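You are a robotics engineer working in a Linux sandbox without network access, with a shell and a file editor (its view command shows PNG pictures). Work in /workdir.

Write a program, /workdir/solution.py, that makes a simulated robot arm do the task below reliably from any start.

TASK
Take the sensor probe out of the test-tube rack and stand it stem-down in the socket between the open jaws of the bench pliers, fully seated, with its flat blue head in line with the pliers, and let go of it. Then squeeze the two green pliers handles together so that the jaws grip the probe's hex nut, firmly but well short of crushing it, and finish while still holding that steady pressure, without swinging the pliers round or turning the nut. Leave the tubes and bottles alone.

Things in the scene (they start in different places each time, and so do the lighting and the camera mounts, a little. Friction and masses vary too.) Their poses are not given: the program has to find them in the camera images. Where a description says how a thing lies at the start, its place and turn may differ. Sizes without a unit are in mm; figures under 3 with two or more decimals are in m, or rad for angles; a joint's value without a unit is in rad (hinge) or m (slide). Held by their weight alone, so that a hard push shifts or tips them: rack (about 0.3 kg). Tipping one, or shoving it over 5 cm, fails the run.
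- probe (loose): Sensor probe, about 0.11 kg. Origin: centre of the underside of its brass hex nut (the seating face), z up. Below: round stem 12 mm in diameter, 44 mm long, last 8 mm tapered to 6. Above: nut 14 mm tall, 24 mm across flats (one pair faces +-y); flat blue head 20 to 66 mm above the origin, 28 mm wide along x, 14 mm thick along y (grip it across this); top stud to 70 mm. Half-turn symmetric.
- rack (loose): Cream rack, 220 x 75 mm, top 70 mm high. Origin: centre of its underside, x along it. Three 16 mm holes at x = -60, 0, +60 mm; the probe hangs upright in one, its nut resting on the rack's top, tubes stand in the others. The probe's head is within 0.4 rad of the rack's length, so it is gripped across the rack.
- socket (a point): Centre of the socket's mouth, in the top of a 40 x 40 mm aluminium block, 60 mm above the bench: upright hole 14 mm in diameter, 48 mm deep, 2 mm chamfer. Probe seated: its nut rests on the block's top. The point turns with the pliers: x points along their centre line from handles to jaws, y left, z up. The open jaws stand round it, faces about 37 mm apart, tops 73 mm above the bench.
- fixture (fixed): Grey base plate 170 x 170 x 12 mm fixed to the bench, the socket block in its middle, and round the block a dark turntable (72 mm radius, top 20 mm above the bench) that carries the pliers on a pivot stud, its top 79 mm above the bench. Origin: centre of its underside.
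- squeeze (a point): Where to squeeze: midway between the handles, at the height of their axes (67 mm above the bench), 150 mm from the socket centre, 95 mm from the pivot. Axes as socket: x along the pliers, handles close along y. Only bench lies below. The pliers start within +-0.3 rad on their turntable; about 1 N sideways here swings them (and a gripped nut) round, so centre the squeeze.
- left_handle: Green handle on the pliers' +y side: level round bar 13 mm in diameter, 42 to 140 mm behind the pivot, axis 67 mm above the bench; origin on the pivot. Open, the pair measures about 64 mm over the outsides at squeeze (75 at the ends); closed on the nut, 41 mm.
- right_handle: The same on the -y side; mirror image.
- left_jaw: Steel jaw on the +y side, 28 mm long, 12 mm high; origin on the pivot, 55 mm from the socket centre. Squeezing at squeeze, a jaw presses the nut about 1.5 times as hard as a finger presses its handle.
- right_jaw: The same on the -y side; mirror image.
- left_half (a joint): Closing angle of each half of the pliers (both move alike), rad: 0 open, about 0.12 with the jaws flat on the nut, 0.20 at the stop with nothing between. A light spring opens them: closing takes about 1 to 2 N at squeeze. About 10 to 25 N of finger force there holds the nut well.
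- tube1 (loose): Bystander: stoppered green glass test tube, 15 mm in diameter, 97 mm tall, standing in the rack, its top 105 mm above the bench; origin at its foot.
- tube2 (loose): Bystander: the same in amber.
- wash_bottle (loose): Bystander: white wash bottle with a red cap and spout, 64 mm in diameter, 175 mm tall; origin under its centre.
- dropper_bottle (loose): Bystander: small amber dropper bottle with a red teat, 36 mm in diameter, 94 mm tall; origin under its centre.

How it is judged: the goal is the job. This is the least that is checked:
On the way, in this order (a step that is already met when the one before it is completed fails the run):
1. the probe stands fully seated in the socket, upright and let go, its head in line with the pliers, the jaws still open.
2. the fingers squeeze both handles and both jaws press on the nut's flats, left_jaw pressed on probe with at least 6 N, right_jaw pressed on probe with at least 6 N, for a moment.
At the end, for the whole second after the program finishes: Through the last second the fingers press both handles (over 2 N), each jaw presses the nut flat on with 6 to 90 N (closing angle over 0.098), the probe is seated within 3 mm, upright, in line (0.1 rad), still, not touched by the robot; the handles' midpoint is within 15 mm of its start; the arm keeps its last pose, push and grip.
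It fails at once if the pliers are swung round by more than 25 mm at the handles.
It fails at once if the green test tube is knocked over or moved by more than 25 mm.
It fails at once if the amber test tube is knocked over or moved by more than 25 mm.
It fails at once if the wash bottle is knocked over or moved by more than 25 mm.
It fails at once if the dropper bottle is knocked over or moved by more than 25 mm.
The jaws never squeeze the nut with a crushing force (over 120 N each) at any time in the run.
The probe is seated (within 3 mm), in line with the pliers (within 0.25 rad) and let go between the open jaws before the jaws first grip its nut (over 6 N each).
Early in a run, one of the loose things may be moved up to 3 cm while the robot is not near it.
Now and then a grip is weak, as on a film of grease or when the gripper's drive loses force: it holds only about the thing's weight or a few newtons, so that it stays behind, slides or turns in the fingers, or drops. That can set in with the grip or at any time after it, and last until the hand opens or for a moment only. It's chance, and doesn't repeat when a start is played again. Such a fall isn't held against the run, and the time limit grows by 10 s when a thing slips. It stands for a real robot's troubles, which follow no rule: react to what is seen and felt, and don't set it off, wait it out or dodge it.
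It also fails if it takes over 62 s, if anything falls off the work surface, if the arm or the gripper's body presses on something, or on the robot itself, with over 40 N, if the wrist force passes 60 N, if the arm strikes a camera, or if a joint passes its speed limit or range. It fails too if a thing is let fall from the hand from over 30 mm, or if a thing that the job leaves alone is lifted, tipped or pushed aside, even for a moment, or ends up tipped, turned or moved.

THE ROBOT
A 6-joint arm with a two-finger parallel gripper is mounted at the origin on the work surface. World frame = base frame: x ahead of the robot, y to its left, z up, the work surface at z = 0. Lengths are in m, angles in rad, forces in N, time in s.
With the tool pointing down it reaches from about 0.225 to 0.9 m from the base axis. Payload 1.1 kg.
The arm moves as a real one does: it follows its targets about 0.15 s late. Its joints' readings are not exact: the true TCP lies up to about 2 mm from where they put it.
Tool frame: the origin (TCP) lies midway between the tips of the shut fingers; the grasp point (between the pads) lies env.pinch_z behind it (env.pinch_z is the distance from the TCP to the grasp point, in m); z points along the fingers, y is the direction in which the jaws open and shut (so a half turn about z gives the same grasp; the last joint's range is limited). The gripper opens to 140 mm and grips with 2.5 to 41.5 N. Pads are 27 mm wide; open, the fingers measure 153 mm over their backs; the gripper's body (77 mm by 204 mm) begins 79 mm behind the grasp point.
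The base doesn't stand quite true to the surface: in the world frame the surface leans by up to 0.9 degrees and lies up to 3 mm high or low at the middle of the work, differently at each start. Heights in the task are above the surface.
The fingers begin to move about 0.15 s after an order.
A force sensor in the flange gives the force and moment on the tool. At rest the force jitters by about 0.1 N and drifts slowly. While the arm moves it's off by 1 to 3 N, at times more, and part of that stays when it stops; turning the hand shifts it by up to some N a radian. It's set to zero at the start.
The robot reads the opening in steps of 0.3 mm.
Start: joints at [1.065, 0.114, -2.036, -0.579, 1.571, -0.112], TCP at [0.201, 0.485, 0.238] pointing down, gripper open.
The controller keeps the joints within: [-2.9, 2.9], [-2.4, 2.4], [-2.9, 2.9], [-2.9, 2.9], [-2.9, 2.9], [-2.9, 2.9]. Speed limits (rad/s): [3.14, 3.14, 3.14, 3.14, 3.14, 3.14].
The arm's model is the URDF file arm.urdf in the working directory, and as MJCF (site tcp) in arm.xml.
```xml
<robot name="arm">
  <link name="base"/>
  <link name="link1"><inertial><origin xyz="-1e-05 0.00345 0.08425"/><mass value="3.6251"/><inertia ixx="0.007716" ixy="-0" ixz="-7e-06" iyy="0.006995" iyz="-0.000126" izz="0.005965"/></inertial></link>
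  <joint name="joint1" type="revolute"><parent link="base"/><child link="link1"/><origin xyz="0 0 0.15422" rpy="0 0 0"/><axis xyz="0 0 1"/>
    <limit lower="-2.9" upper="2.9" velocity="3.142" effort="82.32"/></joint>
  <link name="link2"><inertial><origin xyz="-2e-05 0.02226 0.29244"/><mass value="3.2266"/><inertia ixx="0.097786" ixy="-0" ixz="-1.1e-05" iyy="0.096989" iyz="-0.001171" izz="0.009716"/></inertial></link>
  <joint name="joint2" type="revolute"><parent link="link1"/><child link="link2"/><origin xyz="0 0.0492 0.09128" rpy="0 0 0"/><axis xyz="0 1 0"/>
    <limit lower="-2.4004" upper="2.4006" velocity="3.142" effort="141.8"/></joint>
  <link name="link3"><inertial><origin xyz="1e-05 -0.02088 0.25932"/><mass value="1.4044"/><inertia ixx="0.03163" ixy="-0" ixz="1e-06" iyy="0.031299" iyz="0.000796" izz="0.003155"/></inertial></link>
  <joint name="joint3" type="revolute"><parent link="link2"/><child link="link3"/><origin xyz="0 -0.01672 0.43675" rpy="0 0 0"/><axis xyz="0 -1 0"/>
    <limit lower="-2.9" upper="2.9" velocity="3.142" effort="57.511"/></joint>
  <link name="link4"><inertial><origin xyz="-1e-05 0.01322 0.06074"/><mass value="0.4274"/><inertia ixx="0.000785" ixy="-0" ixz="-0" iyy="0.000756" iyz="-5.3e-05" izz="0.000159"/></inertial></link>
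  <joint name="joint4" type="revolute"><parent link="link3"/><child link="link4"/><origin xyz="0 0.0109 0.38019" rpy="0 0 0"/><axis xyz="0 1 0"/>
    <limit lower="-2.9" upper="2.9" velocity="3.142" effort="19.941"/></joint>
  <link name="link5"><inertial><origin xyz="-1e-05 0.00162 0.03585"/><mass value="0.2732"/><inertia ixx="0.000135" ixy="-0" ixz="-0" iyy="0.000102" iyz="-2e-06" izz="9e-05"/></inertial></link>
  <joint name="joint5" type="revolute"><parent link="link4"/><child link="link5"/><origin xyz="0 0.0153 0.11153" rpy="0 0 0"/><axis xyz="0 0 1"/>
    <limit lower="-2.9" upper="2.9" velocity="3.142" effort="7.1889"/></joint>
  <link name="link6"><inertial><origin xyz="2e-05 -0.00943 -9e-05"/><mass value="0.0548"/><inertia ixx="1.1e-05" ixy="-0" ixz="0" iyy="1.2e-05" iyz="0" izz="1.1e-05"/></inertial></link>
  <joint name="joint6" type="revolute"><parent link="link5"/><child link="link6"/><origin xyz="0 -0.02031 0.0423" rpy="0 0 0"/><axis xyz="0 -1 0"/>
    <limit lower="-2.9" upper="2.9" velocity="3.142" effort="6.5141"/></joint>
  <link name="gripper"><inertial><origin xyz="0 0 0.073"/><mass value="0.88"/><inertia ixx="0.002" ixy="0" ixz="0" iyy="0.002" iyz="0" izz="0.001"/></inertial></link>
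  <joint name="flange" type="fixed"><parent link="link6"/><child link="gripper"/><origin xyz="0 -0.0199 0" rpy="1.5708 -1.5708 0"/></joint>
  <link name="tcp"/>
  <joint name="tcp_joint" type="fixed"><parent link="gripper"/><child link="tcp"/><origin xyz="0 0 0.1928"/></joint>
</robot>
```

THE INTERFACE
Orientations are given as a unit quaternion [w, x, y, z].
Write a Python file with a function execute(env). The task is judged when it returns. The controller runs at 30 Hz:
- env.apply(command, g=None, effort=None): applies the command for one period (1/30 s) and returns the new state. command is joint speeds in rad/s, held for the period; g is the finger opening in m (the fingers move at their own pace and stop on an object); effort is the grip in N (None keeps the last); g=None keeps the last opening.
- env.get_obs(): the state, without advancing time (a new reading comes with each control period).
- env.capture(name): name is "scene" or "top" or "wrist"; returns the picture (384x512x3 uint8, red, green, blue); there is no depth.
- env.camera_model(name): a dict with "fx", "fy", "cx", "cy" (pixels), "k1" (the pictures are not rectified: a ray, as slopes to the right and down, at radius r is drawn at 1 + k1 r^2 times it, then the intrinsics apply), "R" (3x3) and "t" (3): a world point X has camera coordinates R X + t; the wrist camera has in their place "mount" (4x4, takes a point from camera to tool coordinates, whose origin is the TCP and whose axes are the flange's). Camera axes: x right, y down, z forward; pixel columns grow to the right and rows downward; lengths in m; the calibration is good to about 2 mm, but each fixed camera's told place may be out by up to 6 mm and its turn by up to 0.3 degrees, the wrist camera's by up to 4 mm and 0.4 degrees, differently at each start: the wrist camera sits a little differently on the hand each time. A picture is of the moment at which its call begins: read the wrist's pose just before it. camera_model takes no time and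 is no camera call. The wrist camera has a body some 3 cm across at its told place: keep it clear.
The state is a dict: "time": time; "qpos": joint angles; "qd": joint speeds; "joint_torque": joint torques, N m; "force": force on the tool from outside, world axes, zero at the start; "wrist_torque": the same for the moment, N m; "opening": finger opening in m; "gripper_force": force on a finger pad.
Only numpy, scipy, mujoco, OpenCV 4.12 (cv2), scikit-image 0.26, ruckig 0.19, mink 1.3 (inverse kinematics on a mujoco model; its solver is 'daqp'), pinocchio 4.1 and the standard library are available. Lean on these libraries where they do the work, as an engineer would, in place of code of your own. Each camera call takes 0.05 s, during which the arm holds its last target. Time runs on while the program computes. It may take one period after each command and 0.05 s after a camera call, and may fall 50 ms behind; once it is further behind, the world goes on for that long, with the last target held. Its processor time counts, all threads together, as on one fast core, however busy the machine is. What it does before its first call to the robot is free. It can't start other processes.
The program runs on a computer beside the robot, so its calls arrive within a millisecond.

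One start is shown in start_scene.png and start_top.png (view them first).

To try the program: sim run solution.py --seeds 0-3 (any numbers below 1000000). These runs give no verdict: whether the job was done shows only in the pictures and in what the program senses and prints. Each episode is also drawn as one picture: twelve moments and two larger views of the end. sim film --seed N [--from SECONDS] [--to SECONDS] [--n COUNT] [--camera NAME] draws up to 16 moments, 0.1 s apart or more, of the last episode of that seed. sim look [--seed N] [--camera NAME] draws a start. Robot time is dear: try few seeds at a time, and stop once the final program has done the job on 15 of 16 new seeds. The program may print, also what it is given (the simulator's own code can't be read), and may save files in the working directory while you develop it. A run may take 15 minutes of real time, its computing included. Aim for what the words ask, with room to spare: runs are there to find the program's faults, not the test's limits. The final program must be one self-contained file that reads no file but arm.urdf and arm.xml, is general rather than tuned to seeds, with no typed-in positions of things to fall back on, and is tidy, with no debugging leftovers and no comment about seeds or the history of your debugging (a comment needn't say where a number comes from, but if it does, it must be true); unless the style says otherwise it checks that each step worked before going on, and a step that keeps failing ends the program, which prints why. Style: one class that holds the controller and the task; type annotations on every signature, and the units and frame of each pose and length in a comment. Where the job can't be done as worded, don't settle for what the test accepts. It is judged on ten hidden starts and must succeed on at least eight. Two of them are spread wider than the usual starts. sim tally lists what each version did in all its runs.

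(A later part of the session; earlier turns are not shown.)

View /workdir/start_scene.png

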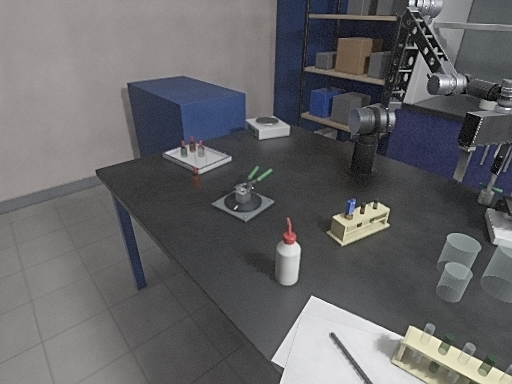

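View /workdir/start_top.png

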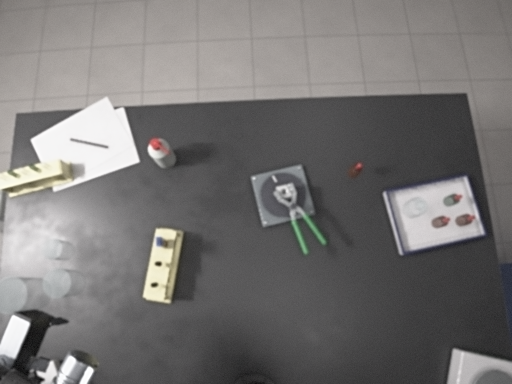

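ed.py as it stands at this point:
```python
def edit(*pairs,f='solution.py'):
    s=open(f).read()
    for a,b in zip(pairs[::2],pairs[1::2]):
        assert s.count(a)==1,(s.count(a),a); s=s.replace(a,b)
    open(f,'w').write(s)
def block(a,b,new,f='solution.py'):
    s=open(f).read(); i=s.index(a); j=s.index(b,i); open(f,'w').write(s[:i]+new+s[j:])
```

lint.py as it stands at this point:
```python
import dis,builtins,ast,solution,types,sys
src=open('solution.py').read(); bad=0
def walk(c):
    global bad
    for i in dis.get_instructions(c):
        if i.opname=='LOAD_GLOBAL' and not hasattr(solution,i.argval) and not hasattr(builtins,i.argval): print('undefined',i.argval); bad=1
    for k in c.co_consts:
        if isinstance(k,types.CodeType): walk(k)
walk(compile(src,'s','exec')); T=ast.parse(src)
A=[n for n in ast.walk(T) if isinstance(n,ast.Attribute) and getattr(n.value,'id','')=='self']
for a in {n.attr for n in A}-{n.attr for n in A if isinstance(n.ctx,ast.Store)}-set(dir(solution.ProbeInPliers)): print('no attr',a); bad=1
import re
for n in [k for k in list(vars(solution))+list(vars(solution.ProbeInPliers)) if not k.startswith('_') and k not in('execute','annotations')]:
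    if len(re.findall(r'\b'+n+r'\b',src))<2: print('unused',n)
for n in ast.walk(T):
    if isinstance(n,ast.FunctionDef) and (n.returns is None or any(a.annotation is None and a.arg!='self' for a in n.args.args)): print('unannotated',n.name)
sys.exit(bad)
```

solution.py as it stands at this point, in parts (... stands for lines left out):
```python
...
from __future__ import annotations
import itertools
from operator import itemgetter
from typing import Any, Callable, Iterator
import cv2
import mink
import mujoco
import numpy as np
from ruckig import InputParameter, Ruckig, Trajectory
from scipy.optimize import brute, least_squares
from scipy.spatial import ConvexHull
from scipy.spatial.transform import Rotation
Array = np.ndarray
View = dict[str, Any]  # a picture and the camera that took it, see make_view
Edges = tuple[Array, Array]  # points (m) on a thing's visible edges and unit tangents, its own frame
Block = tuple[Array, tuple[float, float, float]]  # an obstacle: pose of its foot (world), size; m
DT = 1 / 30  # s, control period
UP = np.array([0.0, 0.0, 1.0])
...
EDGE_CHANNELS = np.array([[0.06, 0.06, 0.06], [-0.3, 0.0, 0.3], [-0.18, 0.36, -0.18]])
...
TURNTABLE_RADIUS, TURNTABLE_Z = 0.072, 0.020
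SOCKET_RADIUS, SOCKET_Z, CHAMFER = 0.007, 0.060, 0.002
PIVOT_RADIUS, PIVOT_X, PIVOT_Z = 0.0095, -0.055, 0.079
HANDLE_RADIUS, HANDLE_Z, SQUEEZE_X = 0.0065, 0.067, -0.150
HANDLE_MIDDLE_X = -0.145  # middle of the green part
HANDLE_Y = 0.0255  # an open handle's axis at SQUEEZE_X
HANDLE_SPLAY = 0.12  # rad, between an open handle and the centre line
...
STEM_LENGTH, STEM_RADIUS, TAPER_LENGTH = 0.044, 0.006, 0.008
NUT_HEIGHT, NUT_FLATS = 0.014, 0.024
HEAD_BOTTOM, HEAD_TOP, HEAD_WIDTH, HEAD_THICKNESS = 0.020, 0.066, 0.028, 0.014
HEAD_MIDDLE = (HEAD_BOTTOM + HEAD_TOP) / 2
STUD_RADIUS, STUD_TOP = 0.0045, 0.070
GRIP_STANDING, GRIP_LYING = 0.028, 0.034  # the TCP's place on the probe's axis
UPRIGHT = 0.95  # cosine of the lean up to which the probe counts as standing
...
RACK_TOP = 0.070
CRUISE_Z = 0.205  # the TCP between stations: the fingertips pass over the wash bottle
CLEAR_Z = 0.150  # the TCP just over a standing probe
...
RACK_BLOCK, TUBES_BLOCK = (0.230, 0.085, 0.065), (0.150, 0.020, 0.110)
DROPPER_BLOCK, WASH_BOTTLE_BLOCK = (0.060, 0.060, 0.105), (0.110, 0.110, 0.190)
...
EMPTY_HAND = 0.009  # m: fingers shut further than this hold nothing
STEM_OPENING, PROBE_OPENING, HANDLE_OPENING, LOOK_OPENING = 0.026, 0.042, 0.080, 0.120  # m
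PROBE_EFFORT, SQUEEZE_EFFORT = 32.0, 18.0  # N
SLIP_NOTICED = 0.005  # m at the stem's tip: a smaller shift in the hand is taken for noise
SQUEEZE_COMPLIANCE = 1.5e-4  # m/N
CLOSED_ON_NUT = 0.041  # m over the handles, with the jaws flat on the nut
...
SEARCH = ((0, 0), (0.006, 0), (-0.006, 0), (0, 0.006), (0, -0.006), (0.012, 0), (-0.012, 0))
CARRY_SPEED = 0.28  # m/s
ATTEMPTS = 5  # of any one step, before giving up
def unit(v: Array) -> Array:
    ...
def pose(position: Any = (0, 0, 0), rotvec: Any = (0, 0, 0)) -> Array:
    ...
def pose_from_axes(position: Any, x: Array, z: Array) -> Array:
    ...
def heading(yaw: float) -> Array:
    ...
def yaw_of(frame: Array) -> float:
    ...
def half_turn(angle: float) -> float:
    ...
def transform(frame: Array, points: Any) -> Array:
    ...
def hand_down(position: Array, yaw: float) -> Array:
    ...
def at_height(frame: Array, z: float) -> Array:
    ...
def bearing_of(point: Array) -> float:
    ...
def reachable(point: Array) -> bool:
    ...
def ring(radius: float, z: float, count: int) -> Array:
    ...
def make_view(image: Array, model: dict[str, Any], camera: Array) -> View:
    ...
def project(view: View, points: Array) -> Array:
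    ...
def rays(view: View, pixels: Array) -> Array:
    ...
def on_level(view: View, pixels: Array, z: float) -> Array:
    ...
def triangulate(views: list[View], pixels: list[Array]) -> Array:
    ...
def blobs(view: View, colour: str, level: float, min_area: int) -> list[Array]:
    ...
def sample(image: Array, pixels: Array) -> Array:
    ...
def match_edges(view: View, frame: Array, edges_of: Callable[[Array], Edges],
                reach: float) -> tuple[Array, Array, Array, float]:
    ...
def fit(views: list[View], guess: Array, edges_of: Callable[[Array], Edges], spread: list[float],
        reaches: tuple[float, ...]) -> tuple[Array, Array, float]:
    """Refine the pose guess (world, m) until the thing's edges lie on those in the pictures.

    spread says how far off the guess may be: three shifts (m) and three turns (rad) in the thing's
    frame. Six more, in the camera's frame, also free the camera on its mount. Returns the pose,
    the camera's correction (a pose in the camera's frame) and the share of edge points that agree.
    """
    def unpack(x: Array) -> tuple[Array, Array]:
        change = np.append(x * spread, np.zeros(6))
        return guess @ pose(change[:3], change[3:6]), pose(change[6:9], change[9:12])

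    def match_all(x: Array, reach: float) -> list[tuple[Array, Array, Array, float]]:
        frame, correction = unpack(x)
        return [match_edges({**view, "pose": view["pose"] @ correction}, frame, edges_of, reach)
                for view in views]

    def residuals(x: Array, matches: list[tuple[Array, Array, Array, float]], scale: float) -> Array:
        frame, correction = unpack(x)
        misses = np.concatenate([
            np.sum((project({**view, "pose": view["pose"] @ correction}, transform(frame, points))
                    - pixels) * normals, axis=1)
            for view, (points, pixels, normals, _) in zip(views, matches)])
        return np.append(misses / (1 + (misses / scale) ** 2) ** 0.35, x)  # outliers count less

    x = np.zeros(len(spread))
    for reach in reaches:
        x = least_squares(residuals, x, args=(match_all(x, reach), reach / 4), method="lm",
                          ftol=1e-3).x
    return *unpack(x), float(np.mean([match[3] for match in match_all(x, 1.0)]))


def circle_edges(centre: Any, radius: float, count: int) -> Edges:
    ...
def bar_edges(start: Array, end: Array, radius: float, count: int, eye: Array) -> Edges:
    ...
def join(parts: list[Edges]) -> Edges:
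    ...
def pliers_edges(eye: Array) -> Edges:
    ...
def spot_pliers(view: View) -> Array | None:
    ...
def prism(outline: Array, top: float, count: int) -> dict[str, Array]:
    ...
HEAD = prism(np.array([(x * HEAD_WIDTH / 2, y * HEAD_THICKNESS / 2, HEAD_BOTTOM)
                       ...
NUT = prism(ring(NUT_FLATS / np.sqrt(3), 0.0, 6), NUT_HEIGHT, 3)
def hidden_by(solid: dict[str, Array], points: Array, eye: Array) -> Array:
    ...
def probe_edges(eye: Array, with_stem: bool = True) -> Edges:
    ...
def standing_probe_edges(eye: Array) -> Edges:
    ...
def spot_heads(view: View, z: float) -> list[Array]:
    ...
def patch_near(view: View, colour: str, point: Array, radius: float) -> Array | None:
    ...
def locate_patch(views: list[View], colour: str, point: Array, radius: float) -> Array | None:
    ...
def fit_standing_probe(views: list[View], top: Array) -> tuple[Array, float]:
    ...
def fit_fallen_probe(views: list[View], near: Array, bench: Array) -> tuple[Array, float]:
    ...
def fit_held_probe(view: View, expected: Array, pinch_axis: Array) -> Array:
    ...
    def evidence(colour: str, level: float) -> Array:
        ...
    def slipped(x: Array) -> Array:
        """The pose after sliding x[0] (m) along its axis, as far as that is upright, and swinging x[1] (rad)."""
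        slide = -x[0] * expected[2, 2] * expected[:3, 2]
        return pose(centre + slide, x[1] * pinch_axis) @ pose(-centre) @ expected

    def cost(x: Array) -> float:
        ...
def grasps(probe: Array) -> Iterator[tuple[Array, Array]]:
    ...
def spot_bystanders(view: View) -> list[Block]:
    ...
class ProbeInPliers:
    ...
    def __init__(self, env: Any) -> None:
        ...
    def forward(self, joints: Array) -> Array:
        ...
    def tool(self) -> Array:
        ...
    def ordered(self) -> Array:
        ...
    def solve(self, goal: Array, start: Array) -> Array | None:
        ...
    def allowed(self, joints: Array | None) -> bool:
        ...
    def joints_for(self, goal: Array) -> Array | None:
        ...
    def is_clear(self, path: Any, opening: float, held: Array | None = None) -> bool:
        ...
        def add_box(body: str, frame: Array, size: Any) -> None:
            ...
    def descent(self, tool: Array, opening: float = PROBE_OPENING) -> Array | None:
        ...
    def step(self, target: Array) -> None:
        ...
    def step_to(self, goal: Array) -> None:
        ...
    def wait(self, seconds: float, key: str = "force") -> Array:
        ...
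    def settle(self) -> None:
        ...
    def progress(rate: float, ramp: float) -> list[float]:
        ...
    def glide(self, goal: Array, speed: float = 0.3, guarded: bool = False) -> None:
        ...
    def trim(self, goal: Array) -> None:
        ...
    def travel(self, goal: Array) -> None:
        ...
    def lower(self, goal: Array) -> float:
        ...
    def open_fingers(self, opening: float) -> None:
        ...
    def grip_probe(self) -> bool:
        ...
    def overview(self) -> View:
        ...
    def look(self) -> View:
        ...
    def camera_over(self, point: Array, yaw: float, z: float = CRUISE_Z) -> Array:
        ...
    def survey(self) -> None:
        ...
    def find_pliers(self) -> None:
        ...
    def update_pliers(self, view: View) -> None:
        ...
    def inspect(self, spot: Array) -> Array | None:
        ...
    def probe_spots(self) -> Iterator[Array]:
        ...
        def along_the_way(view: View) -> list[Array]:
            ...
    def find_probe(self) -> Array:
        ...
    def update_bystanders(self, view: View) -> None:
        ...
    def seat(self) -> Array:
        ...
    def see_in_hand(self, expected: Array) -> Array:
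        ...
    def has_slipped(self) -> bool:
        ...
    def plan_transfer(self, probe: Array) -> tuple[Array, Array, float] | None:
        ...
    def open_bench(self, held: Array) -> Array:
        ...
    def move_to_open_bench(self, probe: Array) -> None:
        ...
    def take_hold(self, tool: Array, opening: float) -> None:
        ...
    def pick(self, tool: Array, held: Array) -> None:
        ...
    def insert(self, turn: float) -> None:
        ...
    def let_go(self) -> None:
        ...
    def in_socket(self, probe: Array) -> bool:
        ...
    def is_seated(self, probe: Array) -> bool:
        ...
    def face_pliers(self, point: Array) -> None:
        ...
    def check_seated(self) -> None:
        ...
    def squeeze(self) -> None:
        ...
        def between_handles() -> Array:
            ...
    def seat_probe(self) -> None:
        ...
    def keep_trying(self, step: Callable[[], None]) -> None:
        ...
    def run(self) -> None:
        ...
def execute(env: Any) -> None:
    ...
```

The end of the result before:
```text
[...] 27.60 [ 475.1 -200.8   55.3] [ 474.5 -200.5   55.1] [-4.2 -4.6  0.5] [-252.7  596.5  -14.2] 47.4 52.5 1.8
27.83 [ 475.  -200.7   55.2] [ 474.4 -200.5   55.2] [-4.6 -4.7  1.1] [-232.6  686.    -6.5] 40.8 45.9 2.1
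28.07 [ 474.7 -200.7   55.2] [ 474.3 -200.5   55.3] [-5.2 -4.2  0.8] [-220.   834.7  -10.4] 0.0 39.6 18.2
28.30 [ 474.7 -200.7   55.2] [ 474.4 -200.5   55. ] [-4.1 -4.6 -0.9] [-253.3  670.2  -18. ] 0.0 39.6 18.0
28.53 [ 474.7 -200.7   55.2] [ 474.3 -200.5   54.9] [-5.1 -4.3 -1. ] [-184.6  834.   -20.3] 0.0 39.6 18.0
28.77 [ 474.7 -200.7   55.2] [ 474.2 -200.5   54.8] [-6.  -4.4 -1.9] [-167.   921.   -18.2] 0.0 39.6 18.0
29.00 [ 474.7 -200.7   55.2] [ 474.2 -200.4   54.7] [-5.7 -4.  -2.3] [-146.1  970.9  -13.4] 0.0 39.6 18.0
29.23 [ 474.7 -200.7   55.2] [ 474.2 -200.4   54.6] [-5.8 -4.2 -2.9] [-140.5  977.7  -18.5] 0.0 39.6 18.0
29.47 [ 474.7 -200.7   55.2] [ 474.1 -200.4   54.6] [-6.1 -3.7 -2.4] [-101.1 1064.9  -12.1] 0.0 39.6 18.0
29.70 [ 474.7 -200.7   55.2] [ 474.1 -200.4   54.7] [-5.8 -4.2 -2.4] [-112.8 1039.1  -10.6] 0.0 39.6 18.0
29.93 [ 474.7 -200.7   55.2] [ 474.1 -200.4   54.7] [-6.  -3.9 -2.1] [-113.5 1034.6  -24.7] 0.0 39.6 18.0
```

```bash
cd /workdir; wc -l solution.py; sed -n 25,80p solution.py; sed -n '/^class /,/# -* the task/p' solution.py
```

```bash
cd /workdir; sed -n '/# -* the task/,$p' solution.py; awk 'length>115' solution.py
```

```text
1156 solution.py

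Array = np.ndarray
View = dict[str, Any]  # a picture and the camera that took it, see make_view
Edges = tuple[Array, Array]  # points (m) on a thing's visible edges and unit tangents, its own frame
Block = tuple[Array, tuple[float, float, float]]  # an obstacle: pose of its foot (world), size; m

DT = 1 / 30  # s, control period
UP = np.array([0.0, 0.0, 1.0])
# Brightness and two colour contrasts from red, green and blue. Colour counts more: shadows have none.
EDGE_CHANNELS = np.array([[0.06, 0.06, 0.06], [-0.3, 0.0, 0.3], [-0.18, 0.36, -0.18]])

# Pliers frame, m.
TURNTABLE_RADIUS, TURNTABLE_Z = 0.072, 0.020
SOCKET_RADIUS, SOCKET_Z, CHAMFER = 0.007, 0.060, 0.002
PIVOT_RADIUS, PIVOT_X, PIVOT_Z = 0.0095, -0.055, 0.079
HANDLE_RADIUS, HANDLE_Z, SQUEEZE_X = 0.0065, 0.067, -0.150
HANDLE_MIDDLE_X = -0.145  # middle of the green part
HANDLE_Y = 0.0255  # an open handle's axis at SQUEEZE_X
HANDLE_SPLAY = 0.12  # rad, between an open handle and the centre line

# Probe frame, m.
STEM_LENGTH, STEM_RADIUS, TAPER_LENGTH = 0.044, 0.006, 0.008
NUT_HEIGHT, NUT_FLATS = 0.014, 0.024
HEAD_BOTTOM, HEAD_TOP, HEAD_WIDTH, HEAD_THICKNESS = 0.020, 0.066, 0.028, 0.014
HEAD_MIDDLE = (HEAD_BOTTOM + HEAD_TOP) / 2
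STUD_RADIUS, STUD_TOP = 0.0045, 0.070
GRIP_STANDING, GRIP_LYING = 0.028, 0.034  # the TCP's place on the probe's axis
UPRIGHT = 0.95  # cosine of the lean up to which the probe counts as standing

# Heights above the bench, m.
RACK_TOP = 0.070
CRUISE_Z = 0.205  # the TCP between stations: the fingertips pass over the wash bottle
CLEAR_Z = 0.150  # the TCP just over a standing probe

# Boxes to keep out of: length, width and height, m.
RACK_BLOCK, TUBES_BLOCK = (0.230, 0.085, 0.065), (0.150, 0.020, 0.110)
DROPPER_BLOCK, WASH_BOTTLE_BLOCK = (0.060, 0.060, 0.105), (0.110, 0.110, 0.190)

# Gripper.
EMPTY_HAND = 0.009  # m: fingers shut further than this hold nothing
STEM_OPENING, PROBE_OPENING, HANDLE_OPENING, LOOK_OPENING = 0.026, 0.042, 0.080, 0.120  # m
PROBE_EFFORT, SQUEEZE_EFFORT = 32.0, 18.0  # N
SLIP_NOTICED = 0.005  # m at the stem's tip: a smaller shift in the hand is taken for noise
SQUEEZE_COMPLIANCE = 1.5e-4  # m/N
CLOSED_ON_NUT = 0.041  # m over the handles, with the jaws flat on the nut

# Where to try the stem, in turn; pliers frame, m.
SEARCH = ((0, 0), (0.006, 0), (-0.006, 0), (0, 0.006), (0, -0.006), (0.012, 0), (-0.012, 0))
CARRY_SPEED = 0.28  # m/s
ATTEMPTS = 5  # of any one step, before giving up


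# ---------------------------------------------------------------- geometry

def unit(v: Array) -> Array:
    """The vector, or each row, scaled to length one."""
class ProbeInPliers:
    """The arm's controller and the task. A step that fails raises RuntimeError with the reason."""

    def __init__(self, env: Any) -> None:
        self.env = env
        self.spec = mujoco.MjSpec.from_file("arm.xml")
        self.arm = mink.Configuration(self.spec.compile())
        self.reach_task = mink.FrameTask("tcp", "site", position_cost=1.0, orientation_cost=0.3,
                                         lm_damping=0.05)
        self.state = env.get_obs()
        self.target = np.array(self.state["qpos"])  # rad, the joints' present targets
        self.sag = np.zeros(6)  # rad, readings less targets at rest
        self.home = self.tool()  # world, m: out of the top camera's way
        self.lens = env.camera_model("wrist")
        self.mount = np.array(self.lens["mount"])  # wrist camera's pose, tool frame, m
        self.opening, self.effort = LOOK_OPENING, PROBE_EFFORT  # m and N, the gripper's orders
        self.pliers = pose()  # world, m; set by survey
        self.first_seen = np.zeros(3)  # world, m: the probe's head at the start; set by survey
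        self.last_seen: Array | None = None  # world, m: the head's place, while it should still be there
        self.bystanders: list[Block] = []  # world, m
        self.held: Array | None = None  # the gripped probe's pose, tool frame, m
        self.appears = pose()  # the same as the wrist camera sees it, which is a little biased

    # ------------------------------------------------------------ kinematics and clearance

    def forward(self, joints: Array) -> Array:
        """Tool pose (world, m) at the joint angles (rad)."""
        self.arm.update(joints)
        return self.arm.get_transform_frame_to_world("tcp", "site").as_matrix()

    def tool(self) -> Array:
        """Measured tool pose (world, m)."""
        return self.forward(self.state["qpos"])

    def ordered(self) -> Array:
        """Tool pose (world, m) at which the present targets will come to rest."""
        return self.forward(self.target + self.sag)

    def solve(self, goal: Array, start: Array) -> Array | None:
        """Joint angles (rad) near start that put the tool at goal (world, m), if there are any."""
        self.arm.update(start)
        self.reach_task.set_target(mink.SE3.from_matrix(goal))
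        for _ in range(25):
            change = mink.solve_ik(self.arm, [self.reach_task], 1.0, "daqp", damping=1e-8, limits=[])
            self.arm.integrate_inplace(change, 1.0)
            if np.abs(change).max() < 1e-3:
                reached = np.abs(self.reach_task.compute_error(self.arm)).max() < 3e-4
                return (self.arm.q + np.pi) % (2 * np.pi) - np.pi if reached else None
        return None

    def allowed(self, joints: Array | None) -> bool:
        """Whether the joints (rad) are within range, elbow up and clear of singular postures."""
        return (joints is not None and bool(np.all(np.abs(joints) < self.arm.model.jnt_range[:, 1] - 0.08))
                and joints[2] < -0.25 and 0.3 < joints[4] < np.pi - 0.3)

    def joints_for(self, goal: Array) -> Array | None:
        """Allowed joint angles (rad) for the tool pose goal (world, m), if there are any."""
        bearing = bearing_of(goal[:3, 3])
        yaw = np.arctan2(goal[0, 1], -goal[1, 1])
        joints = self.solve(goal, np.array([bearing, 0.3, -1.9, -0.63, np.pi / 2, bearing - yaw]))
        return joints if self.allowed(joints) else None

    def is_clear(self, path: Any, opening: float, held: Array | None = None) -> bool:
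        """Whether the arm misses everything known at each set of joint angles (rad) in path.

        The fingers are at opening (m); held is a carried probe's pose (tool frame, m).
        """
        spec = self.spec.copy()

        def add_box(body: str, frame: Array, size: Any) -> None:
            fixed = body == "world"
            spec.body(body).add_geom(
                type=mujoco.mjtGeom.mjGEOM_BOX, size=np.array(size) / 2, pos=frame[:3, 3],
                quat=mink.SO3.from_matrix(frame[:3, :3]).wxyz, contype=int(fixed), conaffinity=int(not fixed))

        tcp = pose(spec.site("tcp").pos)  # gripper link's frame, m
        add_box("gripper", tcp @ pose((0, 0, -0.128)), (0.087, 0.214, 0.085))
        add_box("gripper", tcp @ self.mount, (0.05, 0.05, 0.05))
        for side in (1, -1):
            add_box("gripper", tcp @ pose((0, side * (opening / 2 + 0.004), -0.045)), (0.027, 0.008, 0.09))
        if held is not None:
            add_box("gripper", tcp @ held, (0.04, 0.04, 2 * STEM_LENGTH + 0.02))
        for link, length in (("link3", 0.38), ("link4", 0.11), ("link5", 0.04), ("gripper", 0.02)):
            spec.body(link).add_geom(type=mujoco.mjtGeom.mjGEOM_CAPSULE, size=[0.055, 0, 0],
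                                     fromto=[0, 0, 0, 0, 0, length], contype=0, conaffinity=1)
        blocks = [(self.pliers @ pose(-0.1 * UP), (3.0, 3.0, 0.1)),
                  (self.pliers @ pose((-0.09, 0, 0)), (0.225, 0.066, HANDLE_Z + HANDLE_RADIUS))]
        spec.worldbody.add_geom(type=mujoco.mjtGeom.mjGEOM_CYLINDER, pos=self.pliers[:3, 3],
                                size=[TURNTABLE_RADIUS, TURNTABLE_Z - 0.002, 0], conaffinity=0)
        for foot, size in blocks + self.bystanders:
            add_box("world", foot @ pose(size[2] / 2 * UP), size)
        model = spec.compile()
        data = mujoco.MjData(model)
        for joints in path:
            data.qpos[:] = joints
            mujoco.mj_kinematics(model, data)
            mujoco.mj_collision(model, data)
            if data.ncon:
                return False
        return True

    def descent(self, tool: Array, opening: float = PROBE_OPENING) -> Array | None:
        """Joint angles (rad) at the tool pose (world, m), if the way down is clear at opening (m)."""
        low, high = self.joints_for(tool), self.joints_for(at_height(tool, CRUISE_Z))
        usable = (low is not None and high is not None and np.abs(low - high).max() < 1.5
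                  and self.is_clear(np.linspace(low, high, 12), opening))
        return low if usable else None

    # ------------------------------------------------------------ motion

    def step(self, target: Array) -> None:
        """Run one control period towards the joint targets (rad)."""
        speed = np.clip((target - self.target) / DT, -2.6, 2.6)
        self.state = self.env.apply(speed, g=self.opening, effort=self.effort)
        self.target = self.target + speed * DT

    def step_to(self, goal: Array) -> None:
        """Run one control period towards the nearby tool pose goal (world, m)."""
        joints = self.solve(goal, self.target + self.sag)
        if not self.allowed(joints):
            raise RuntimeError("the way leads out of the arm's reach")
        self.step(joints - self.sag)

    def wait(self, seconds: float, key: str = "force") -> Array:
        """Hold still for seconds; returns one entry of the state for each period."""
        readings = []
        for _ in range(round(seconds / DT)):
            self.step(self.target)
            readings.append(self.state[key])
        return np.array(readings)

    def settle(self) -> None:
        """Let the arm catch up with its targets, and note how far off it comes to rest."""
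        readings = self.wait(0.27, "qpos")
        while np.ptp(readings[-4:], axis=0).max() > 0.0008 and len(readings) < 24:
            readings = np.vstack([readings, self.wait(DT, "qpos")])
        self.sag += 0.3 * (np.clip(readings[-3:].mean(axis=0) - self.target, -0.005, 0.005) - self.sag)

    @staticmethod
    def progress(rate: float, ramp: float) -> list[float]:
        """A smooth run from 0 to 1, a value a period, at up to rate (1/s) reached in about ramp (s)."""
        order, trajectory = InputParameter(1), Trajectory(1)
        order.current_position, order.target_position = [0.0], [1.0]
        order.max_velocity, order.max_acceleration = [rate], [rate / ramp]
        order.max_jerk = [rate / ramp / 0.12]
        Ruckig(1).calculate(order, trajectory)
        return [trajectory.at_time(t)[0][0] for t in np.arange(DT, trajectory.duration, DT)] + [1.0]

    def glide(self, goal: Array, speed: float = 0.3, guarded: bool = False) -> None:
        """Move the tool straight to goal (world, m) at up to speed (m/s); if guarded, stop at a knock."""
        start, zero = self.ordered(), self.state["force"]
        shift = goal[:3, 3] - start[:3, 3]
        turn = Rotation.from_matrix(start[:3, :3].T @ goal[:3, :3]).as_rotvec()
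        seconds = max(np.linalg.norm(shift) / speed, np.linalg.norm(turn) / 1.6, 0.01)
        for share in self.progress(1 / seconds, 0.2):
            self.step_to(pose(share * shift) @ start @ pose(rotvec=share * turn))
            if guarded and self.state["force"][2] - zero[2] > 8.0:
                self.step_to(pose(0.005 * UP) @ self.tool())
                raise RuntimeError("the hand met something on its way down")

    def trim(self, goal: Array) -> None:
        """Come to rest and take out what is left of the error to the tool pose goal (world, m)."""
        self.settle()
        self.step_to(goal)

    def travel(self, goal: Array) -> None:
        """Rise and cross to over the tool pose goal (world, m), at the lowest height that is clear."""
        start = self.ordered()
        for z in max(CRUISE_Z, goal[2, 3]) + np.array([0, 0.03, 0.07, 0.12]):
            raised = at_height(start, max(z, start[2, 3]))
            first, last = self.joints_for(raised), self.joints_for(at_height(goal, z))
            if (first is not None and last is not None
                    and self.is_clear(np.linspace(first, last, 40), self.opening, self.held)):
                break
        else:
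            raise RuntimeError("there is no clear way across the bench")
        if raised[2, 3] > start[2, 3] + 0.003:
            self.glide(raised)
        first, change = self.target, last - self.sag - self.target
        seconds = max(np.max(np.abs(change) / (1.1, 1.1, 1.3, 1.6, 1.6, 2.2)), 0.01)
        if self.held is not None:  # gently, so that a probe that slips is not thrown
            seconds = max(seconds, np.linalg.norm((goal - start)[:2, 3]) / CARRY_SPEED)
        for share in self.progress(1 / seconds, 0.3):
            self.step(first + share * change)

    def lower(self, goal: Array) -> float:
        """Feel down to just past the tool pose goal (world, m), giving way sideways, until it bears.

        Returns how far (m) above goal the tool stopped.
        """
        zero = self.wait(0.13).mean(axis=0)  # N, world
        offset = self.ordered()[:3, 3] - goal[:3, 3]  # m, world
        force, speed = np.zeros(3), 0.0
        while offset[2] > -0.004 and force[2] < 5.0:
            speed = min(speed + 0.006, 0.03, 0.008 + 2.5 * max(offset[2] - 0.002, 0))
            sideways = force[:2] - np.clip(force[:2], -1.5, 1.5)
            offset += np.append(np.clip(0.0008 * sideways, -0.008, 0.008),
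                                -speed / (1 + np.linalg.norm(sideways))) * DT
            self.step_to(pose(offset) @ goal)
            force += 0.6 * (self.state["force"] - zero - force)
        if force[2] >= 5.0:  # the target runs ahead of the arm: bring it back to where the arm is
            offset[2] = self.tool()[2, 3] - goal[2, 3]
            self.step_to(pose(offset) @ goal)
        self.wait(0.15)
        return float(self.tool()[2, 3] - goal[2, 3])

    def open_fingers(self, opening: float) -> None:
        """Let go, and wait until the fingers stand at opening (m)."""
        self.opening, self.held = opening, None
        for _ in range(round(1.5 / DT)):
            if abs(self.state["opening"] - opening) < 0.003:
                return
            self.wait(DT)
        raise RuntimeError("the fingers do not reach their opening")

    def grip_probe(self) -> bool:
        """Shut the fingers gently, then grip; returns whether they hold something firmly."""
        self.effort = PROBE_EFFORT
        while self.opening > HEAD_THICKNESS - 0.004:
            self.opening -= 0.08 * DT
            self.wait(DT)
        self.opening = 0.0
        self.wait(0.4)
        return self.state["gripper_force"] > PROBE_EFFORT / 2

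    # ------------------------------------------------------------ looking

    def overview(self) -> View:
        """A view from the top camera."""
        model = self.env.camera_model("top")
        world = pose(model["t"])  # camera frame, m
        world[:3, :3] = model["R"]
        return make_view(self.env.capture("top"), model, np.linalg.inv(world))

    def look(self) -> View:
        """A view from the wrist camera with the arm at rest; the glossy hand is masked out."""
        self.settle()
        tool, gap = self.tool(), self.state["opening"] / 2
        view = make_view(self.env.capture("wrist"), self.lens, tool @ self.mount)
        for side in (1, -1):
            corners = [(x * half_width, side * (gap + y), z)  # tool frame, m
                       for z, half_width, back in ((0.003, 0.0155, 0.008), (-0.08, 0.019, 0.013))
                       for x in (1, -1) for y in (-0.002, back)]
            hull = cv2.convexHull(project(view, transform(tool, corners)).astype(np.int32))
            cv2.fillConvexPoly(view["clear"], hull, 0)
        view["clear"][int(project(view, transform(tool, (0.006, 0, -0.08)))[1]):] = 0
        return view

    def camera_over(self, point: Array, yaw: float, z: float = CRUISE_Z) -> Array:
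        """Tool pose at yaw (rad) and height z with the wrist camera over point (world, m)."""
        offset = transform(hand_down(np.zeros(3), yaw), self.mount[:3, 3])
        return at_height(hand_down(point - offset, yaw), z)

    def survey(self) -> None:
        """Find everything roughly with the top camera, while the arm is out of its way."""
        view = self.overview()
        pliers, heads = spot_pliers(view), spot_heads(view, RACK_TOP + HEAD_TOP)
        if pliers is None:
            raise RuntimeError("the top camera does not show the pliers' handles")
        self.pliers, self.bystanders = pliers, spot_bystanders(view)
        racks = [transform(foot, (RACK_TOP + HEAD_TOP) * UP) for foot, size in self.bystanders
                 if size == RACK_BLOCK and reachable(foot[:3, 3])]
        racked = [head for head in heads if any(np.linalg.norm(head - rack) < 0.1 for rack in racks)]
        spots = racked + heads + racks
        if not spots:
            raise RuntimeError("the top camera shows neither the probe nor its rack")
        self.first_seen = self.last_seen = spots[0]

    def find_pliers(self) -> None:
        """Measure the pliers from several sides, which also shows how the wrist camera really sits."""
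        rough, self.opening = self.pliers, LOOK_OPENING
        centre = transform(rough, (-0.02, 0, 0))
        bearing = bearing_of(centre)
        yaw = bearing + half_turn(yaw_of(rough) - bearing)
        views = []
        for turn in (1.1, -1.1, 0.0):
            self.travel(self.camera_over(centre, yaw + turn))
            views.append(self.look())
        self.glide(self.camera_over(centre, yaw, 0.12))
        views.append(self.look())
        nearer = spot_pliers(views[2])
        rough = rough if nearer is None else nearer
        rough = fit(views[2:3], rough, pliers_edges, [0.01, 0.01, 0.003, 0.003, 0.003, 0.05], (12, 6, 3))[0]
        spread = [0.01, 0.01, 0.005, 0.005, 0.005, 0.05] + [0.002] * 3 + [0.003] * 3
        pliers, correction, agreement = fit(views, rough, pliers_edges, spread, (10, 6, 3, 2, 2))
        if agreement < 0.6:
            raise RuntimeError(f"the pictures agree with only {agreement:.0%} of the pliers' outline")
        self.pliers, self.mount = pliers, self.mount @ correction

    def update_pliers(self, view: View) -> None:
        """Measure again how the pliers stand on their turntable."""
        guesses = [self.pliers]
        rough = spot_pliers(view)
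        if rough is not None:
            guesses.append(self.pliers @ pose(rotvec=(yaw_of(rough) - yaw_of(self.pliers)) * UP))
        spread = [1e-4, 1e-4, 1e-4, 1e-4, 1e-4, 0.05]
        pliers, _, agreement = max((fit([view], guess, pliers_edges, spread, (8, 4, 2)) for guess in guesses),
                                   key=itemgetter(2))
        if agreement < 0.5:
            raise RuntimeError(f"the pictures agree with only {agreement:.0%} of the pliers' outline")
        self.pliers = pliers

    def inspect(self, spot: Array) -> Array | None:
        """The probe's pose (world, m), if the blue patch near spot (world, m) is its head."""
        bearing = bearing_of(spot)
        yaw = bearing + np.clip(half_turn(yaw_of(self.pliers) - bearing), -0.6, 0.6)
        self.opening = LOOK_OPENING
        for _ in range(3):
            self.travel(self.camera_over(spot, yaw))
            views = [self.look()]
            patch = patch_near(views[0], "blue", spot, 0.08)
            if patch is None:
                return None
            previous, spot = spot, on_level(views[0], patch, spot[2]).mean(axis=0)
            if np.linalg.norm(spot - previous) < 0.02:
                break
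        self.travel(hand_down(spot, yaw))
        views.append(self.look())
        head = locate_patch(views, "blue", spot, 0.06)
        if head is None:
            return None
        in_socket = np.linalg.norm((head - self.seat()[:3, 3])[:2]) < 0.01
        top = np.append(spot[:2], self.pliers[2, 3] + (SOCKET_Z if in_socket else RACK_TOP) + HEAD_TOP)
        if head[2] > top[2] - 0.035:
            probe, agreement = fit_standing_probe(views, top)
            if agreement > 0.55:
                return probe
        for side in (1, -1):
            self.travel(self.camera_over(head + 0.11 * heading(yaw + side * 1.8), yaw))
            views.append(self.look())
        probe, agreement = fit_fallen_probe(views, head, self.pliers)
        return probe if agreement > 0.5 else None

    def probe_spots(self) -> Iterator[Array]:
        """Places (world, m) where the probe's head may be; each source is tried only when needed."""
        def along_the_way(view: View) -> list[Array]:
            """The two likeliest spots (world, m) near the way from the rack to the socket."""
            ends = np.array([self.first_seen[:2], self.pliers[:2, 3]])
            limit = np.linalg.norm(ends[0] - ends[1]) + 0.5
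            return [spot for spot in spot_heads(view, 0.03)
                    if np.linalg.norm(ends - spot[:2], axis=1).sum() < limit][:2]

        if self.last_seen is not None:
            yield self.last_seen
        yield from along_the_way(self.overview())
        self.opening = LOOK_OPENING
        self.travel(self.camera_over(self.pliers[:3, 3], bearing_of(self.pliers[:3, 3]), 0.3))
        yield from along_the_way(self.look())
        self.travel(self.home)
        self.settle()
        yield from along_the_way(self.overview())
        yield self.first_seen

    def find_probe(self) -> Array:
        """The probe's pose (world, m)."""
        self.update_bystanders(self.overview())
        for spot in self.probe_spots():
            probe = self.inspect(spot)
            self.last_seen = None if probe is None else transform(probe, HEAD_TOP * UP)
            if probe is not None:
                return probe
        raise RuntimeError("the probe is nowhere to be seen")

    def update_bystanders(self, view: View) -> None:
        """Follow those bystanders that the top view still shows, in case one has been moved."""
        for foot, size in spot_bystanders(view):
            for index, (old_foot, old_size) in enumerate(self.bystanders):
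                if size == old_size and np.linalg.norm(foot[:3, 3] - old_foot[:3, 3]) < 0.05:
                    self.bystanders[index] = foot, size

    def seat(self) -> Array:
        """The probe's pose (world, m) when it is seated and in line."""
        return self.pliers @ pose(SOCKET_Z * UP)

    def see_in_hand(self, expected: Array) -> Array:
        """Where the gripped probe appears to be, given where it is expected (both tool frame, m)."""
        if -expected[2, 2] < 0.85:  # it lies across the picture, where a swing hardly shows
            self.settle()
            return expected
        view, tool = self.look(), self.tool()
        return np.linalg.inv(tool) @ fit_held_probe(view, tool @ expected, tool[:3, 1])

    def has_slipped(self) -> bool:
        """Whether the probe has moved in the hand; if so, its pose there is brought up to date."""
        seen = self.see_in_hand(self.appears)
        if self.state["opening"] < EMPTY_HAND:
            self.held = None
            raise RuntimeError("the probe slipped out of the fingers")
        tip = -STEM_LENGTH * UP  # probe frame, m
        if np.linalg.norm(transform(seen, tip) - transform(self.appears, tip)) < SLIP_NOTICED:
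            return False
        self.held, self.appears = seen @ np.linalg.inv(self.appears) @ self.held, seen
        return True

    # ------------------------------------------------------------ the task
```

```text
    # ------------------------------------------------------------ the task

    def plan_transfer(self, probe: Array) -> tuple[Array, Array, float] | None:
        """Choose a grasp on the probe (world, m) that also serves at the socket, if there is one.

        Returns the tool pose (world, m), the probe's pose in the hand (tool frame, m) and its turn
        (rad) in the socket. A turn out of line is the last resort: a further grasp then corrects it.
        """
        # Round a standing probe the fingers have room, and the hand's body is above all else.
        reach = self.joints_for if probe[2, 2] > UPRIGHT else self.descent
        options = []
        for rank, (tool, held) in enumerate(grasps(probe)):
            pick = reach(tool)
            if pick is None:
                continue
            for turn in (0, np.pi, np.pi / 2, -np.pi / 2):
                place = reach(self.seat() @ pose(rotvec=turn * UP) @ np.linalg.inv(held))
                if place is not None:
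                    cost = 20 * abs(np.sin(turn)) + 0.3 * rank + 0.5 * (abs(pick[5]) + abs(place[5]))
                    options.append((cost, tool, held, turn))
            if rank and any(option[0] < 20 for option in options):
                break
        return min(options, key=itemgetter(0))[1:] if options else None

    def open_bench(self, held: Array) -> Array:
        """Tool pose (world, m) that lays a probe at held (tool frame, m) down with room all round."""
        middle = (self.first_seen + self.pliers[:3, 3]) / 2  # world, m
        for offset in sorted(itertools.product(np.arange(-0.3, 0.31, 0.05), repeat=2), key=np.linalg.norm):
            place = hand_down(np.append(middle[:2] + offset, self.pliers[2, 3] + 0.015), 0.0)
            roomy = reachable(place[:3, 3]) and all(
                self.descent(place @ pose((x, 0, 0)), opening) is not None
                for opening in (0.14, 0.07, 0.0) for x in (0, -0.08, 0.08))
            if roomy and self.plan_transfer(place @ held) is not None:
                return place
        raise RuntimeError("there is no open bench to lay the probe on")

    def move_to_open_bench(self, probe: Array) -> None:
        """Take a hemmed-in fallen probe (world, m) by its stem and lay it where there is room."""
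        axis = unit(probe[:3, 2] * (1, 1, 0))
        picks = (pose_from_axes(transform(probe, z * UP) - STEM_RADIUS * UP, side * axis, -UP)
                 for z in (-0.017, -0.030) for side in (1, -1))
        tool = next((pick for pick in picks if self.descent(pick, STEM_OPENING) is not None), None)
        if tool is None:
            raise RuntimeError("the probe lies where the hand cannot get at it")
        held = np.linalg.inv(tool) @ probe
        place = self.open_bench(held)
        self.take_hold(tool, STEM_OPENING)
        self.held = held
        drawn_out = pose(0.008 * UP - 0.05 * axis) @ tool  # its head may lie under the pliers
        if self.descent(drawn_out, STEM_OPENING) is not None:
            self.glide(pose(0.008 * UP) @ tool, 0.1)
            self.glide(drawn_out, 0.1)
        self.travel(place)
        lowest = transform(place @ self.held, [*HEAD["corners"], *NUT["corners"], -STEM_LENGTH * UP])[:, 2].min()
        place = pose((self.pliers[2, 3] - lowest) * UP) @ place
        self.glide(pose(0.015 * UP) @ place, guarded=True)
        self.settle()
        self.lower(place)
        self.last_seen = transform(place @ self.held, HEAD_MIDDLE * UP)
        self.let_go()

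    def take_hold(self, tool: Array, opening: float) -> None:
        """Come down to the tool pose (world, m) with the fingers at opening (m), and grip the probe."""
        self.opening = opening
        self.travel(tool)
        self.open_fingers(opening)
        self.glide(tool, 0.15, guarded=True)
        self.trim(tool)
        if not self.grip_probe():
            self.open_fingers(opening)
            if not self.grip_probe():
                raise RuntimeError("the fingers did not get a firm grip on the probe")
        if not EMPTY_HAND < self.state["opening"] < HEAD_WIDTH + 0.004:
            raise RuntimeError("the fingers missed the probe")

    def pick(self, tool: Array, held: Array) -> None:
        """Grip the probe and prove the grip by a short lift; tool (world) and held (tool frame) in m."""
        self.take_hold(tool, PROBE_OPENING)
        self.held, self.appears = held, self.see_in_hand(held)
        self.glide(pose(0.015 * UP) @ tool, 0.1)
        if self.has_slipped() or self.state["gripper_force"] < PROBE_EFFORT / 2:
            self.lower(tool)
            self.held = None
            raise RuntimeError("the grip on the probe is slipping")

    def insert(self, turn: float) -> None:
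        """Lower the held probe into the socket, at turn (rad) to the pliers, until the nut bears."""
        self.last_seen = None
        self.travel(self.seat() @ pose(rotvec=turn * UP) @ np.linalg.inv(self.held))
        for x, y in SEARCH:
            self.has_slipped()
            goal = self.seat() @ pose((x, y, 0), turn * UP) @ np.linalg.inv(self.held)
            hover = pose((STEM_LENGTH + 0.006) * UP) @ goal
            self.glide(hover, 0.2)
            self.trim(hover)
            if self.lower(goal) < STEM_LENGTH / 2:
                return
            self.glide(hover, 0.1)
        raise RuntimeError("the stem does not enter the socket")

    def let_go(self) -> None:
        """Open the fingers and draw them up clear of a standing probe."""
        self.open_fingers(HANDLE_OPENING if self.state["opening"] > HEAD_WIDTH + 0.006 else PROBE_OPENING)
        here = self.ordered()
        self.glide(at_height(here, max(here[2, 3], CLEAR_Z)))

    def in_socket(self, probe: Array) -> bool:
        """Whether the probe at this pose (world, m) stands with its stem in the socket."""
        error = np.linalg.inv(self.seat()) @ probe
        return error[2, 2] > 0.98 and np.linalg.norm(error[:2, 3]) < 0.004 and error[2, 3] < STEM_LENGTH / 2

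    def is_seated(self, probe: Array) -> bool:
        """Whether the probe at this pose (world, m) is right down in the socket, in line with the pliers."""
        error = np.linalg.inv(self.seat()) @ probe
        return self.in_socket(probe) and error[2, 3] < 0.007 and abs(half_turn(yaw_of(error))) < 0.05

    def face_pliers(self, point: Array) -> None:
        """Bring the upright hand over point (world, m), in line with the pliers and clear of the probe."""
        bearing = bearing_of(point)
        goal = at_height(hand_down(point, bearing + half_turn(yaw_of(self.pliers) - bearing)), CLEAR_Z)
        change = np.linalg.inv(self.ordered()) @ goal
        if np.linalg.norm(change[:2, 3]) > 0.16 or np.diag(change).min() < 0.9:
            self.travel(goal)
        self.glide(goal)

    def check_seated(self) -> None:
        """See from two sides that the released probe is seated."""
        seat, views = self.seat(), []
        self.opening = HANDLE_OPENING
        self.face_pliers(seat[:3, 3])
        views.append(self.look())
        self.glide(self.camera_over(seat[:3, 3], yaw_of(self.tool()), CLEAR_Z))
        views.insert(0, self.look())
        self.update_pliers(views[0])
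        probe, agreement = fit_standing_probe(views, transform(seat, HEAD_TOP * UP))
        if agreement < 0.55 or not self.is_seated(probe):
            raise RuntimeError("the probe is not seated in line with the pliers")

    def squeeze(self) -> None:
        """Close the handles on the nut, centred, and see that the pressure holds steady."""
        def between_handles() -> Array:
            side = np.copysign(1, self.pliers[:3, 0] @ self.tool()[:3, 0])
            tcp = (SQUEEZE_X, 0, HANDLE_Z - self.env.pinch_z)  # pliers frame, m
            return self.pliers @ pose_from_axes(tcp, side * heading(0), -UP)

        self.open_fingers(HANDLE_OPENING)
        self.face_pliers(between_handles()[:3, 3])
        self.glide(pose(0.045 * UP) @ between_handles())
        self.update_pliers(self.look())
        goal = between_handles()
        self.glide(goal, 0.12, guarded=True)
        self.opening = 2 * (HANDLE_Y + HANDLE_RADIUS) + 0.010
        self.trim(goal)
        zero = self.wait(0.3).mean(axis=0)  # N, world
        self.effort = SQUEEZE_EFFORT
        # The hand yields like a spring; held rigidly, it would pull ever harder on the clamped handles.
        pushes, grips = [np.zeros(3)], []
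        for opening in np.append(np.linspace(self.opening, CLOSED_ON_NUT - 0.004, 40), np.zeros(60)):
            self.opening = float(opening)
            pushes.append(pushes[-1] + 0.25 * (self.state["force"] - zero - pushes[-1]))
            self.step_to(pose(SQUEEZE_COMPLIANCE * pushes[-1]) @ goal)
            grips.append(self.state["gripper_force"])
        if min(grips[-20:]) < 0.7 * SQUEEZE_EFFORT:
            raise RuntimeError("the grip on the handles went weak")
        if abs(self.state["opening"] - CLOSED_ON_NUT) > 0.0035:
            raise RuntimeError("the jaws did not close flat on the nut")
        if np.ptp(pushes[-15:], axis=0).max() > 3.0:
            raise RuntimeError("the hand does not rest steadily on the handles")

    def seat_probe(self) -> None:
        """Find the probe wherever it is, stand it in the socket, let go, and see that it is seated."""
        probe = self.find_probe()
        if self.is_seated(probe):
            return
        plan = self.plan_transfer(probe)
        if plan is None:
            self.move_to_open_bench(probe)
            raise RuntimeError("the probe's head was hemmed in, so the probe was moved first")
        tool, held, turn = plan
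        self.pick(tool, held)
        if self.in_socket(probe):
            goal = self.seat() @ pose(rotvec=turn * UP) @ np.linalg.inv(held)
            self.glide(at_height(goal, self.ordered()[2, 3]))
            self.settle()
            self.lower(goal)
        else:
            self.insert(turn)
        self.last_seen = transform(self.seat(), HEAD_TOP * UP)
        self.let_go()
        self.check_seated()

    def keep_trying(self, step: Callable[[], None]) -> None:
        """Do a step until it works, letting go and backing off after each failure."""
        for _ in range(ATTEMPTS):
            try:
                return step()
            except RuntimeError as reason:
                print(f"{self.state['time']:.1f} s, {step.__name__}: {reason}")
            if self.held is not None and self.state["opening"] > EMPTY_HAND:
                raise RuntimeError("there is nowhere to put down the probe in the hand")
            self.let_go()
        raise RuntimeError(f"{step.__name__} failed {ATTEMPTS} times")

    def run(self) -> None:
        """Do the whole job; it ends with the handles still squeezed."""
        try:
            for step in (self.survey, self.find_pliers, self.seat_probe, self.squeeze):
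                self.keep_trying(step)
        except RuntimeError as reason:
            print(f"Stopped: {reason}.")
        else:
            print(f"Done: holding the handles {self.state['opening'] * 1000:.1f} mm across "
                  f"with {self.state['gripper_force']:.1f} N.")


def execute(env: Any) -> None:
    """Entry point."""
    ProbeInPliers(env).run()
```

```bash
cd /workdir; python - <<'E'
from ed import *
edit('''# Heights above the bench, m.
RACK_TOP = 0.070
''','''RACK_TOP = 0.070  # m above the bench

# Heights, world frame, m.
''','> PROBE_EFFORT / 2','> FIRM * PROBE_EFFORT','< PROBE_EFFORT / 2','< FIRM * PROBE_EFFORT','< 0.7 * SQUEEZE_EFFORT','< FIRM * SQUEEZE_EFFORT',
'SLIP_NOTICED = 0.005','FIRM = 0.75  # share of the ordered effort below which a grip counts as weak\nSLIP_NOTICED = 0.005',
'''        def between_handles() -> Array:
''','''        def between_handles() -> Array:
            """Tool pose (world, m) with the pads either side of the squeeze point."""
''','''        seat, views = self.seat(), []
''','''        seat = self.seat()  # world, m
''','''        views.append(self.look())
        self.glide(self.camera_over(seat[:3, 3], yaw_of(self.tool()), CLEAR_Z))
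        views.insert(0, self.look())
        self.update_pliers(views[0])
        probe, agreement = fit_standing_probe(views,''','''        slanting = self.look()
        self.glide(self.camera_over(seat[:3, 3], yaw_of(self.tool()), CLEAR_Z))
        overhead = self.look()
        self.update_pliers(overhead)
        probe, agreement = fit_standing_probe([overhead, slanting],''',
'''size: Any) -> None:
''','''size: Any) -> None:
            """Give a body a box of size (m) centred at the pose frame (the body's frame, m)."""
''','''        lowest = transform(place @ self.held, [*HEAD["corners"], *NUT["corners"], -STEM_LENGTH * UP])[:, 2].min()
        place = pose((self.pliers[2, 3] - lowest) * UP) @ place''','''        outline = transform(place @ held, [*HEAD["corners"], *NUT["corners"], -STEM_LENGTH * UP])  # world, m
        place = pose((self.pliers[2, 3] - outline[:, 2].min()) * UP) @ place''',
'''np.linalg.inv(self.held)
            hover = pose((STEM_LENGTH + 0.006) * UP) @ goal''','''np.linalg.inv(self.held)  # world, m
            hover = pose((STEM_LENGTH + 0.006) * UP) @ goal  # world, m: the tip just over the mouth''',
'''        held = np.linalg.inv(tool) @ probe
''','''        held = np.linalg.inv(tool) @ probe  # tool frame, m
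''','# its head may lie','# world, m: the head may lie','(-0.02, 0, 0))\n','(-0.02, 0, 0))  # world, m\n',
'''    def unpack(x: Array) -> tuple[Array, Array]:
''','''    def unpack(x: Array) -> tuple[Array, Array]:
        """The thing's pose (world, m) and the camera's correction (camera frame, m)."""
''',
'"""The pose after sliding x[0] (m) along its axis, as far as that is upright, and swinging x[1] (rad)."""','"""The pose (world, m) after sliding x[0] (m) down its axis and swinging x[1] (rad)."""',
'Come to rest and take out what is left of the error to the tool pose goal (world, m).','Come to rest and aim again at the tool pose goal (world, m), allowing for the sag.')
E
python lint.py && sim run solution.py --seeds 100-107
```

```text
seed 100: ran (30.9 s)
  peaks (forces smoothed over 0.04 s; joint_speed as a share of its limit): {'wrist_N': 9.34, 'joint_speed': 0.7}
  printed:
    Done: holding the handles 39.6 mm across with 18.0 N.
seed 101: ran (30.93 s)
  peaks (forces smoothed over 0.04 s; joint_speed as a share of its limit): {'wrist_N': 11.71, 'joint_speed': 0.7}
  printed:
    Done: holding the handles 39.6 mm across with 18.0 N.
seed 102: ran (30.22 s, 0.05 s of it while the program computed)
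  peaks (forces smoothed over 0.04 s; joint_speed as a share of its limit): {'wrist_N': 9.24, 'joint_speed': 0.7}
  printed:
    Done: holding the handles 39.6 mm across with 18.0 N.
seed 103: ran (30.95 s, 0.05 s of it while the program computed)
  peaks (forces smoothed over 0.04 s; joint_speed as a share of its limit): {'wrist_N': 10.16, 'joint_speed': 0.7}
  printed:
    Done: holding the handles 39.6 mm across with 18.0 N.
seed 104: ran (29.8 s)
  peaks (forces smoothed over 0.04 s; joint_speed as a share of its limit): {'wrist_N': 8.89, 'joint_speed': 0.7}
  printed:
    Done: holding the handles 39.6 mm across with 18.0 N.
seed 105: ran (29.99 s, 0.06 s of it while the program computed)
  peaks (forces smoothed over 0.04 s; joint_speed as a share of its limit): {'wrist_N': 10.39, 'joint_speed': 0.7}
  printed:
    Done: holding the handles 39.6 mm across with 18.0 N.
seed 106: ran (35.13 s)
  peaks (forces smoothed over 0.04 s; joint_speed as a share of its limit): {'wrist_N': 8.4, 'joint_speed': 0.7}
  printed:
    Done: holding the handles 39.6 mm across with 18.0 N.
seed 107: ran (30.83 s)
  peaks (forces smoothed over 0.04 s; joint_speed as a share of its limit): {'wrist_N': 6.6, 'joint_speed': 0.7}
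  printed:
    Done: holding the handles 39.6 mm across with 18.0 N.
seed 100 drawn, picture: /workdir/pics/film_36_100.png
seed 101 drawn, picture: /workdir/pics/film_36_101.png
seed 102 drawn, picture: /workdir/pics/film_36_102.png
seed 103 drawn, picture: /workdir/pics/film_36_103.png
seed 104 drawn, picture: /workdir/pics/film_36_104.png
seed 105 drawn, picture: /workdir/pics/film_36_105.png
seed 106 drawn, picture: /workdir/pics/film_36_106.png
seed 107 drawn, picture: /workdir/pics/film_36_107.png
8 run
```

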